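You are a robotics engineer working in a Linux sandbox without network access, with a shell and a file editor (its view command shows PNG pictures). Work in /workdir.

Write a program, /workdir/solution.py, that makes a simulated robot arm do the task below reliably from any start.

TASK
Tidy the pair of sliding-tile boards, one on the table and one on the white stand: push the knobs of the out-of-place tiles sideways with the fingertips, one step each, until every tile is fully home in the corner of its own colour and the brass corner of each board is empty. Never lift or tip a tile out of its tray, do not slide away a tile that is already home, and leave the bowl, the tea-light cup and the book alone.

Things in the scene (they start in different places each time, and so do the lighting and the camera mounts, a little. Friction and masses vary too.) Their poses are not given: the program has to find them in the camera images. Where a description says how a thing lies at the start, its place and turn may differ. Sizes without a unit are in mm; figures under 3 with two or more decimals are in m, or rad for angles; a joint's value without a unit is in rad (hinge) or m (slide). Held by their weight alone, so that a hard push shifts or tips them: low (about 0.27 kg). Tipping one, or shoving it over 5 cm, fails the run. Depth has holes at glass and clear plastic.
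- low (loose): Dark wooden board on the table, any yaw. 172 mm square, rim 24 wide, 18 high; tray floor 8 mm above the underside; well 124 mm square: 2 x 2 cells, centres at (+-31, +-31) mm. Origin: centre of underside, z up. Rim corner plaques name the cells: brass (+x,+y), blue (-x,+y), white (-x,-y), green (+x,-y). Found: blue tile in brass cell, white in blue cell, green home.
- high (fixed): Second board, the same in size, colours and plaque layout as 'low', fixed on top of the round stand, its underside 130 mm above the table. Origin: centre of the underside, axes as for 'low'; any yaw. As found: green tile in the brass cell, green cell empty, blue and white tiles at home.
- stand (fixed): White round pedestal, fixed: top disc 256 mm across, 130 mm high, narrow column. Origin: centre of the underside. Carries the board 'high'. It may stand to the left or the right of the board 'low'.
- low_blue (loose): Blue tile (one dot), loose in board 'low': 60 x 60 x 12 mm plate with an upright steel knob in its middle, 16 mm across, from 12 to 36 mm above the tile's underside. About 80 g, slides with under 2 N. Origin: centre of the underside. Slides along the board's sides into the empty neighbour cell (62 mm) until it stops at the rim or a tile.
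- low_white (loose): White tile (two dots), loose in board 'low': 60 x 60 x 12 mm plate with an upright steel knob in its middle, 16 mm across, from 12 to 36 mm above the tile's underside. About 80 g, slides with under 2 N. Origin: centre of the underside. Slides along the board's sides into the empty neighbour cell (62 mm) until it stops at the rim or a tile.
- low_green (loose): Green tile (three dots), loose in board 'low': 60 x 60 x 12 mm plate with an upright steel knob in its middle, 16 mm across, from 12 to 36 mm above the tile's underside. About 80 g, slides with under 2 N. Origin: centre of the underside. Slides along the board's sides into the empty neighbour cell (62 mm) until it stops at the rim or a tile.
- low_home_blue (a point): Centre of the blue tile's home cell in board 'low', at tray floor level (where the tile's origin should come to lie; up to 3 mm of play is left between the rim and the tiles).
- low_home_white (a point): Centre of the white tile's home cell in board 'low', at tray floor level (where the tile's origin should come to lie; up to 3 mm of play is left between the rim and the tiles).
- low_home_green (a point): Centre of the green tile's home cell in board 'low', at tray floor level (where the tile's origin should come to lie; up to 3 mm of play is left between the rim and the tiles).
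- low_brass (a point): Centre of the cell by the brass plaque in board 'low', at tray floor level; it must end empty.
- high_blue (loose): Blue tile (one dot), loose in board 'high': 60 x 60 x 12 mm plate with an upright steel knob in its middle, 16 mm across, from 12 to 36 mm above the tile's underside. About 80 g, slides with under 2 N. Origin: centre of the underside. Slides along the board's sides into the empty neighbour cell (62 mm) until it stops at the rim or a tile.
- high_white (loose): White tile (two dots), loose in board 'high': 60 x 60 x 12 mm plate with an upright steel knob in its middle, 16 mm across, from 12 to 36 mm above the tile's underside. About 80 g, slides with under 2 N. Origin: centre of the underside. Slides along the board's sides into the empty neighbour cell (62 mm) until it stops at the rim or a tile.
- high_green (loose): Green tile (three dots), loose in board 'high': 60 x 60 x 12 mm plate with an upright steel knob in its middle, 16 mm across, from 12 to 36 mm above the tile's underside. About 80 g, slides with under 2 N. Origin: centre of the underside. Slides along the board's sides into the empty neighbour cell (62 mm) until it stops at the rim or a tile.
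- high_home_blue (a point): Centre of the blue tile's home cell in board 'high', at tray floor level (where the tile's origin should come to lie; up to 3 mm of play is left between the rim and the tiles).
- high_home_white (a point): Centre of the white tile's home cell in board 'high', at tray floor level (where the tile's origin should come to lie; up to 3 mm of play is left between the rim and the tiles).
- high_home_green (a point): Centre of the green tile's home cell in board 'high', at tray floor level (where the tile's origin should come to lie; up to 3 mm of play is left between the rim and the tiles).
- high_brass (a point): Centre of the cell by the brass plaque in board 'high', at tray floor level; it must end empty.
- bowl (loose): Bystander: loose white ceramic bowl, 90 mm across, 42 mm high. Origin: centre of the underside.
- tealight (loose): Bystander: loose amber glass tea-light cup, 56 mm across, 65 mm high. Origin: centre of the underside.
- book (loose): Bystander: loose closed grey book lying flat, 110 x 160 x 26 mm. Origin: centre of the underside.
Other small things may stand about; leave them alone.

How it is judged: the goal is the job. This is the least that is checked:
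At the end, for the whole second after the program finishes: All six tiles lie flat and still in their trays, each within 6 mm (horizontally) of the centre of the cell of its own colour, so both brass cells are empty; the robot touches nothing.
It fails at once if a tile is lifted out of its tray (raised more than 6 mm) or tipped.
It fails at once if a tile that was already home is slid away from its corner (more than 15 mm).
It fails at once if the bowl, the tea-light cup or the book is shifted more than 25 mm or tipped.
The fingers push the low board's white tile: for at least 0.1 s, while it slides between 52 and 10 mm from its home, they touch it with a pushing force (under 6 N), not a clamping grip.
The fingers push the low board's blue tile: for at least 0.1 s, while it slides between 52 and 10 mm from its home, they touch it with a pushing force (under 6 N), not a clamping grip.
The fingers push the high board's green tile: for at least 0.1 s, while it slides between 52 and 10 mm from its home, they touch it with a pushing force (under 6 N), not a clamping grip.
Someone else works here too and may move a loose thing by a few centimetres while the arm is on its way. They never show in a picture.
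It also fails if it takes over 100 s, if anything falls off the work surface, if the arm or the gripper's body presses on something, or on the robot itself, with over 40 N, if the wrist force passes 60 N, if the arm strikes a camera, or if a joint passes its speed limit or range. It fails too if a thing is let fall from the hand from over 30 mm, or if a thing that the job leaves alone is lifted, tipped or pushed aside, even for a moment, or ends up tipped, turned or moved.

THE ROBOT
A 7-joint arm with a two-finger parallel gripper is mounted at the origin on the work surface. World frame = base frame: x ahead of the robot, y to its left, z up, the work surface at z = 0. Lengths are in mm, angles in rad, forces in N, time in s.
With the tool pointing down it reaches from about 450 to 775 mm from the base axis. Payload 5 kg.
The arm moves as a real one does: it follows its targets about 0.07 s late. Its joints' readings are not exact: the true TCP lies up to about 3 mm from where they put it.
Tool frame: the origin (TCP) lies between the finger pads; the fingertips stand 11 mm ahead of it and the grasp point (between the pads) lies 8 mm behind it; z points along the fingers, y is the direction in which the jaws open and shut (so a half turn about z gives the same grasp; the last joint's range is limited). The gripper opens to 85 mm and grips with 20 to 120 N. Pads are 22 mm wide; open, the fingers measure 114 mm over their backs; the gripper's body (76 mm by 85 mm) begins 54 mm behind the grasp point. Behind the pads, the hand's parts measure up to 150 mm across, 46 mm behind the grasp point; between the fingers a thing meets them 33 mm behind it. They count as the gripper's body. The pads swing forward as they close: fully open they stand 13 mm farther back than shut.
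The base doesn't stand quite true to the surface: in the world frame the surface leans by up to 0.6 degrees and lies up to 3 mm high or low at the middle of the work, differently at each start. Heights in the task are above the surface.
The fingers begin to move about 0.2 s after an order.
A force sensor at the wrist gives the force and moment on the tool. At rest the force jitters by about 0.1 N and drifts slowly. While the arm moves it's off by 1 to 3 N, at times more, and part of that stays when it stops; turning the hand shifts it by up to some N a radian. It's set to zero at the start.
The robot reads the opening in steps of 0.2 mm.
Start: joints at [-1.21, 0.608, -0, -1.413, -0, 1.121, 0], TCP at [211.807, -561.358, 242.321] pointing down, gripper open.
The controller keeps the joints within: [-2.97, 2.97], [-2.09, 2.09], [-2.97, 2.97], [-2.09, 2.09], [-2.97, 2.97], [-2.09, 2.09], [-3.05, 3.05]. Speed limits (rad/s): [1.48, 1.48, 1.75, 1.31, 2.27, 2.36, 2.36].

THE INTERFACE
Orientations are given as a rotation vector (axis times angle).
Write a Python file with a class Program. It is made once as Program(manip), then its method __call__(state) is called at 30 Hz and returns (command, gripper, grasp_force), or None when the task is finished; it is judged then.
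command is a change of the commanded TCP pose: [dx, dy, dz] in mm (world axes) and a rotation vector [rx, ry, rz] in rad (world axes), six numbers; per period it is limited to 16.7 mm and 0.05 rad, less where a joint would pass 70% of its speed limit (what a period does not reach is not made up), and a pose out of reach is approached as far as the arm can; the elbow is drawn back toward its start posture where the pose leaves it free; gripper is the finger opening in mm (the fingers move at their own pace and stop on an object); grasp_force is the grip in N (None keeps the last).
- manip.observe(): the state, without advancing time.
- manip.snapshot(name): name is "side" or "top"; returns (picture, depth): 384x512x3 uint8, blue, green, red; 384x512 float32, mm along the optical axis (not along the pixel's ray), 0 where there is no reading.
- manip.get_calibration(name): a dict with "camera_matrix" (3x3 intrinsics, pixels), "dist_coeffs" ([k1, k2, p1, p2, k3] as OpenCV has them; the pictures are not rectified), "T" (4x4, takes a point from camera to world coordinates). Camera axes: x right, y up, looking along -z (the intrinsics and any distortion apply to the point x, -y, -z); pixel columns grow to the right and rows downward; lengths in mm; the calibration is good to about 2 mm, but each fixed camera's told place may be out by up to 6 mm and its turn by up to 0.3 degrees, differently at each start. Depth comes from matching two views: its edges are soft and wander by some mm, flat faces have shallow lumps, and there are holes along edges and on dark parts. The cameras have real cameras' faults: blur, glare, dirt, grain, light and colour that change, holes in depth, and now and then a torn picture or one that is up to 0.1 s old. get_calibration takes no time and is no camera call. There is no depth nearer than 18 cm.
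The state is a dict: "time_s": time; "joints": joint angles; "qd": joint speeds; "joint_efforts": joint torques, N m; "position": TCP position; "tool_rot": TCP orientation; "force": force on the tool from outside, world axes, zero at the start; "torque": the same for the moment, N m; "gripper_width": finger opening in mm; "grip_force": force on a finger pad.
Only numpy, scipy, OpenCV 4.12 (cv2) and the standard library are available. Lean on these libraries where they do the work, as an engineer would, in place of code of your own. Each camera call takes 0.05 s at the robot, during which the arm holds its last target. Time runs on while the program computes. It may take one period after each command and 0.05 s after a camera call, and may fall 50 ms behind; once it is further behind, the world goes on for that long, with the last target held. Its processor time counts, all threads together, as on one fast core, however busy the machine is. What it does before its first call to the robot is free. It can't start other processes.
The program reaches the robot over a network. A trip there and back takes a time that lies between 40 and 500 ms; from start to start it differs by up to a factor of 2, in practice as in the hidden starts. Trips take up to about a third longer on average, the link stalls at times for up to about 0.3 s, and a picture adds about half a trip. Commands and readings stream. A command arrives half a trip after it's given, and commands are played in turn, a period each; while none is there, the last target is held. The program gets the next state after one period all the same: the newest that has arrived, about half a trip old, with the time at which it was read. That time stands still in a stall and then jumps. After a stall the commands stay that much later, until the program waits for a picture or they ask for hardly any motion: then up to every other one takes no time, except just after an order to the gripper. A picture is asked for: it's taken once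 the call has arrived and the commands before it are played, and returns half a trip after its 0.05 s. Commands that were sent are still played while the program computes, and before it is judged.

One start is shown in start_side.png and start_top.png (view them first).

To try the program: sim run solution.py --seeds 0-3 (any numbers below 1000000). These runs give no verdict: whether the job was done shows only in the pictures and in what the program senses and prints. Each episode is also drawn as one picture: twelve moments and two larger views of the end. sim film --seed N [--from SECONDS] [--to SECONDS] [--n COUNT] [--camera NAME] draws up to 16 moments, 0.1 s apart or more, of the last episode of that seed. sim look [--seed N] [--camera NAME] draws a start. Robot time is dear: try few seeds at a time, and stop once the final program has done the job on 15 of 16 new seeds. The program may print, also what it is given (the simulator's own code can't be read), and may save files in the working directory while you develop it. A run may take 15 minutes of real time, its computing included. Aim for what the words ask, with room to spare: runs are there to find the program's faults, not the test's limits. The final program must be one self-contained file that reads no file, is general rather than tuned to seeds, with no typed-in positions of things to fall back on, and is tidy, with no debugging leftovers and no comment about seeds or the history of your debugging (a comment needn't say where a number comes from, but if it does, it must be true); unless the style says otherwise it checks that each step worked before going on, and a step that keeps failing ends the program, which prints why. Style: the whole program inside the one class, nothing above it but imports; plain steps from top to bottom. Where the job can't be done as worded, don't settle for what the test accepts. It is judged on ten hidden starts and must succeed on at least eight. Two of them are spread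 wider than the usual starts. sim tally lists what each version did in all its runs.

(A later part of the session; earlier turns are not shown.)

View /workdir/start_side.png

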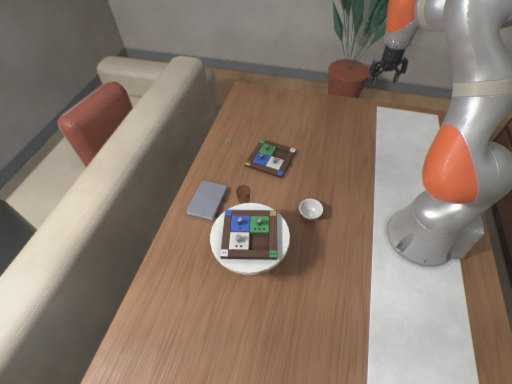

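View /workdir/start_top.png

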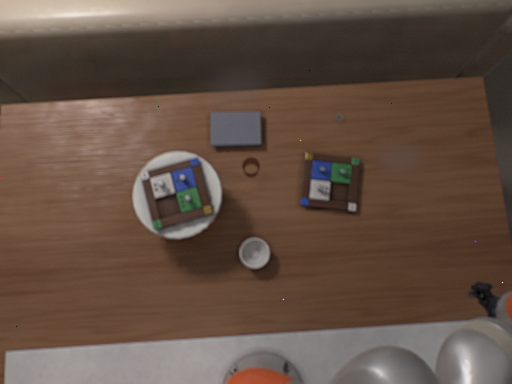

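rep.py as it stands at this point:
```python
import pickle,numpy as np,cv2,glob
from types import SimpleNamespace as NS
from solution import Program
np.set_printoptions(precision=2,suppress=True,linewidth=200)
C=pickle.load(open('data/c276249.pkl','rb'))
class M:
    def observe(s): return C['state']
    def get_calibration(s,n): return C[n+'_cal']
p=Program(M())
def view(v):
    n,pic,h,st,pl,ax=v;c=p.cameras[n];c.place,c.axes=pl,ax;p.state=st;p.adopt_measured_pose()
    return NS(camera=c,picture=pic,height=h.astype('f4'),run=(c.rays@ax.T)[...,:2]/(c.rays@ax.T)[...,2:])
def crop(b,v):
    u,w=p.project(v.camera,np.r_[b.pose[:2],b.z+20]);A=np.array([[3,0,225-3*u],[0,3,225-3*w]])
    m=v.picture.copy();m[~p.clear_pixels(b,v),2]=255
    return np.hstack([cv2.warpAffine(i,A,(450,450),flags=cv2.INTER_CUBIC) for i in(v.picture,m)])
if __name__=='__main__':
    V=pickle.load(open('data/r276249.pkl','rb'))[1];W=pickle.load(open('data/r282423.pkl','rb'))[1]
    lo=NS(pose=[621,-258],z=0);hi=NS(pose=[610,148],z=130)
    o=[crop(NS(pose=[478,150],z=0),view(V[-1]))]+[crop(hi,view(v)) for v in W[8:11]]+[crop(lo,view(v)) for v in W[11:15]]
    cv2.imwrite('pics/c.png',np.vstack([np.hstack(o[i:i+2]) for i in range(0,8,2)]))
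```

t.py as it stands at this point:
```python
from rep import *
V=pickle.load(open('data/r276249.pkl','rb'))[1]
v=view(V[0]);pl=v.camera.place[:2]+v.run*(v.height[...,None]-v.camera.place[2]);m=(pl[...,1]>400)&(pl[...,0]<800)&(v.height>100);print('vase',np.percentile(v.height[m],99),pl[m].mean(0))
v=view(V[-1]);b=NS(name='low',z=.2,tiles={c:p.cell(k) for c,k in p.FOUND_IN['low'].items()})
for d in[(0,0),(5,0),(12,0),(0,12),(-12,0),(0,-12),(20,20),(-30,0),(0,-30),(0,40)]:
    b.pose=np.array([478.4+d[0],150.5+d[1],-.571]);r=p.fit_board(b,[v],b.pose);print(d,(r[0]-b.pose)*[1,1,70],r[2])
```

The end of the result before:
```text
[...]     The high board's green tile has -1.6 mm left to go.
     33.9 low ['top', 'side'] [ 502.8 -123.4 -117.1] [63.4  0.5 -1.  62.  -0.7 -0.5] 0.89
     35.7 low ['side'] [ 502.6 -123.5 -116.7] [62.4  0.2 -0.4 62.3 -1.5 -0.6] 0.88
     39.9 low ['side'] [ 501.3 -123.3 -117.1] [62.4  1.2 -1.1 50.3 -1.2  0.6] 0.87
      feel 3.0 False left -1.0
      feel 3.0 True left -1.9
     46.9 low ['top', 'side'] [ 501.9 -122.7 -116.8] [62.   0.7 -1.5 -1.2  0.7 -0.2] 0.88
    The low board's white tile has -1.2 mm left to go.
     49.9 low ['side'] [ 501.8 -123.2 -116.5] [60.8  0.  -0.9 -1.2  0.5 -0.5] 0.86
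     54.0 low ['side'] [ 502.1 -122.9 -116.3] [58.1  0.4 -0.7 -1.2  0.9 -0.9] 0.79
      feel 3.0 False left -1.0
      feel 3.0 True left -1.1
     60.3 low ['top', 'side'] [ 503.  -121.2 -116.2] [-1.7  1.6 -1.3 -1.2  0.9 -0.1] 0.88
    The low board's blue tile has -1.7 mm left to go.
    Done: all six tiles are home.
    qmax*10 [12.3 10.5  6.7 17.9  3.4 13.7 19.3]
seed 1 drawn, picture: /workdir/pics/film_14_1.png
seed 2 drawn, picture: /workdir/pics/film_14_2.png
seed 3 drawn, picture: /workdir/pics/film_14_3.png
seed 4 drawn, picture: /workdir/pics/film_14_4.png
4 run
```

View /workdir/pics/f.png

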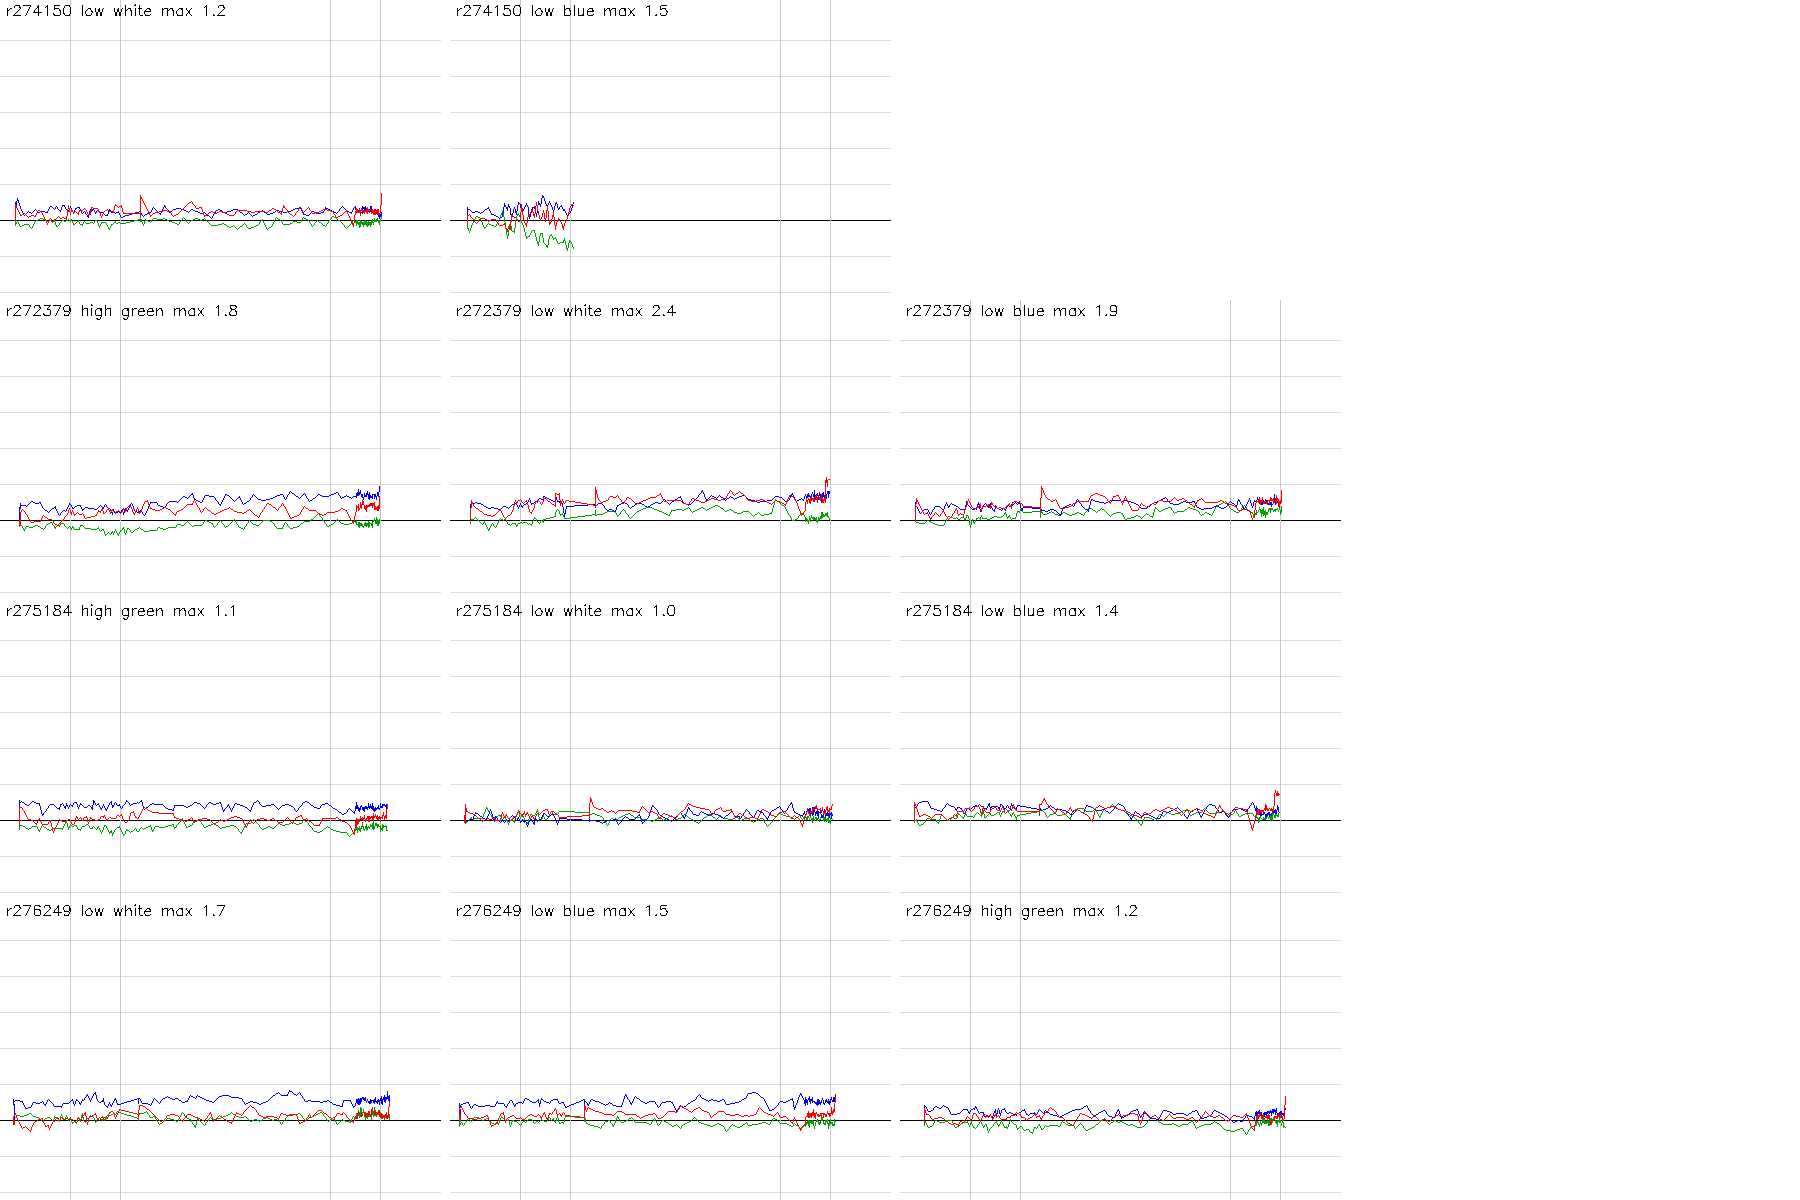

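```bash
cd /workdir; cat > t.py <<'E'
from rep import *
L,V=pickle.load(open('data/r274150.pkl','rb'))
o=[]
for v in V[-10:-4]:
    v=view(v);u,w=p.project(v.camera,np.r_[532,139,20.]);A=np.array([[7,0,300-7*u],[0,7,300-7*w]]);o.append(cv2.warpAffine(cv2.convertScaleAbs(v.picture,alpha=1.5),A,(600,600),flags=cv2.INTER_CUBIC))
cv2.imwrite('pics/c.png',np.vstack([np.hstack(o[:3]),np.hstack(o[3:])]))
R=p.turn(np.radians(-122.5))
for st,c,t in L[::2]:
    if 33.5<st['time_s']<38.5: print(st['time_s'],(st['position'][:2]-[532.2,139.6])@R,round(st['position'][2],1),st['force'][:2]@R,round(st['force'][2],1),st['grip_force'],st['gripper_width'])
E
python3 t.py; sim film --seed 3 --from 34 --to 38 --n 9 --camera side
```

View /workdir/pics/c.png

```text
33.55 [60.58 31.64] 68.9 [0.24 0.52] 0.4 0.0 0.0
33.6167 [60.61 31.63] 67.0 [-0.13  0.08] -0.1 0.0 0.0
33.6833 [60.59 31.65] 65.2 [-0.26 -0.03] -0.2 0.0 0.0
33.7417 [60.6  31.64] 63.5 [-0.24  0.06] -0.1 0.0 0.0
33.8167 [60.59 31.64] 61.5 [-0.15 -0.18] -0.0 0.0 0.0
33.8833 [60.59 31.65] 59.6 [-0.04 -0.14] -0.2 0.0 0.0
33.9333 [60.6  31.64] 58.1 [ 0.   -0.17] -0.1 0.0 0.0
34.0167 [60.6  31.65] 55.7 [0.29 0.25] 0.1 0.0 0.0
34.075 [60.6  31.64] 54.0 [0.09 0.51] -0.1 0.0 0.0
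34.15 [60.59 31.65] 51.8 [0.23 0.2 ] -0.2 0.0 0.0
34.2083 [60.59 31.64] 50.1 [-0.31  0.46] 0.2 0.0 0.0
34.2833 [60.6  31.64] 47.9 [0.05 0.15] -0.1 0.0 0.0
34.35 [60.6  31.64] 46.0 [-0.1   0.36] 0.0 0.0 0.0
34.4083 [60.6  31.64] 44.3 [ 0.33 -0.06] -0.1 0.0 0.0
34.475 [60.6  31.64] 42.3 [-0.14 -0.18] -0.1 0.0 0.0
34.5333 [60.6  31.64] 40.6 [-0.38  0.33] -0.1 0.0 0.0
34.6083 [60.6  31.64] 38.4 [0.1  0.32] 0.1 0.0 0.0
34.6833 [60.64 31.59] 36.7 [ 0.17 -0.13] -0.5 0.0 0.0
34.75 [60.63 31.61] 36.4 [0.19 0.25] 0.1 0.0 0.0
34.8167 [60.61 31.63] 36.4 [0.11 0.19] -0.0 0.0 0.0
34.8833 [60.6  31.64] 36.5 [0.07 0.06] -0.0 0.0 0.0
34.95 [60.55 31.63] 36.5 [0.42 0.22] 0.0 0.0 0.0
35.0167 [59.63 31.51] 36.5 [0.22 0.07] -0.1 0.0 0.0
35.0833 [58.04 31.25] 36.5 [ 0.28 -0.22] -0.2 0.0 0.0
35.15 [56.52 31.04] 36.5 [0.06 0.09] 0.1 0.0 0.0
35.2167 [54.97 30.81] 36.5 [0.18 0.25] -0.3 0.0 0.0
35.2833 [53.57 30.62] 36.5 [-0.15 -0.58] -0.4 0.0 0.0
35.35 [52.66 30.62] 36.4 [-0.5   0.88] -0.0 0.0 0.0
35.4083 [52.02 30.71] 36.4 [-0.35 -0.06] 0.0 0.0 0.0
35.4833 [51.18 30.82] 36.4 [0.33 0.58] 0.2 0.13513087760657072 0.0
35.55 [50.4  30.94] 36.4 [ 0.11 -0.5 ] 0.4 0.09027965599671006 0.0
35.6 [49.82 31.  ] 36.4 [1.01 0.01] -0.0 0.14667704701423645 0.0
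35.6833 [48.85 31.11] 36.4 [-0.22  0.9 ] 0.4 0.1286830846220255 0.0
35.7417 [48.16 31.19] 36.4 [0.44 0.79] -0.5 0.11000221129506826 0.0
35.8167 [47.28 31.29] 36.5 [0.31 0.47] 0.2 0.23636044934391975 0.0
35.8833 [46.5  31.44] 36.5 [0.51 1.31] 0.5 0.5851433984935284 0.0
35.95 [45.71 31.53] 36.5 [0.41 0.61] 0.8 0.582041759043932 0.0
36.0083 [45.04 31.6 ] 36.5 [0.1  1.25] 0.4 0.6050648912787437 0.0
36.0833 [44.15 31.69] 36.5 [-0.11  0.77] 0.5 0.5993889458477497 0.0
36.15 [43.37 31.78] 36.5 [0.55 0.93] -0.1 0.5767384171485901 0.0
36.2 [42.77 31.85] 36.5 [-0.05  0.94] 0.4 0.5538726411759853 0.0
36.2833 [41.78 31.96] 36.5 [0.03 1.12] 0.3 0.5038192123174667 0.0
36.3333 [41.19 32.01] 36.5 [-0.03  0.91] 0.0 0.47009121626615524 0.0
36.4167 [40.21 32.13] 36.5 [0.75 1.  ] -0.2 0.44027564115822315 -0.0
36.4833 [39.41 32.21] 36.5 [0.97 1.44] 0.4 0.4011447262018919 -0.0
37.075 [35.59 32.62] 36.5 [0.48 1.08] -0.2 0.459813941270113 -0.0
37.1417 [35.59 32.62] 36.5 [0.44 1.32] -0.3 0.4612863902002573 -0.0
37.2083 [35.59 32.62] 36.5 [0.35 1.08] -0.1 0.4617137834429741 -0.0
37.2583 [35.59 32.62] 36.5 [0.2  1.26] -0.1 0.46172247268259525 -0.0
37.3417 [36.03 32.57] 36.5 [-0.63 -0.15] 0.3 0.0 -0.0
37.4 [37.62 32.48] 36.4 [-0.64  0.23] 0.1 0.0 0.0
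37.4583 [39.83 32.53] 36.5 [0.17 0.42] 0.3 0.0 0.0
37.5333 [42.14 32.61] 36.5 [0.66 0.06] -0.7 0.0 0.0
37.6 [42.74 32.48] 38.0 [ 0.51 -0.04] -2.2 0.0 0.0
37.6583 [42.79 32.39] 42.7 [0.18 0.46] -1.9 0.0 0.0
37.7417 [42.78 32.43] 54.9 [-0.08  0.66] -1.4 0.0 0.0
37.8083 [42.69 32.49] 67.9 [-0.18 -0.1 ] -0.1 0.0 0.0
37.875 [42.61 32.58] 81.9 [ 0.61 -0.23] 0.1 0.0 0.0
37.925 [42.55 32.64] 91.9 [-0.45  0.39] 0.2 0.0 0.0
38.0083 [42.49 32.74] 105.3 [-0.01  0.46] 1.9 0.0 0.0
38.0583 [42.44 32.76] 110.4 [ 0.03 -0.07] 2.3 0.0 0.0
38.1417 [42.82 33.35] 113.5 [-1.17 -1.87] 0.1 0.0 0.0
38.2083 [45.56 37.27] 113.6 [-1.85 -1.75] -0.1 0.0 0.0
38.2667 [50.38 44.23] 113.5 [-0.96 -1.7 ] 0.1 0.0 0.0
38.3333 [57.92 54.72] 113.5 [-0.48 -1.07] -0.2 0.0 0.0
38.4083 [67.01 66.67] 113.5 [0.47 0.03] 0.2 0.0 0.0
38.4583 [72.11 73.08] 113.5 [1.16 1.28] 0.1 0.0 0.0
picture: /workdir/pics/part_0_3.png
```

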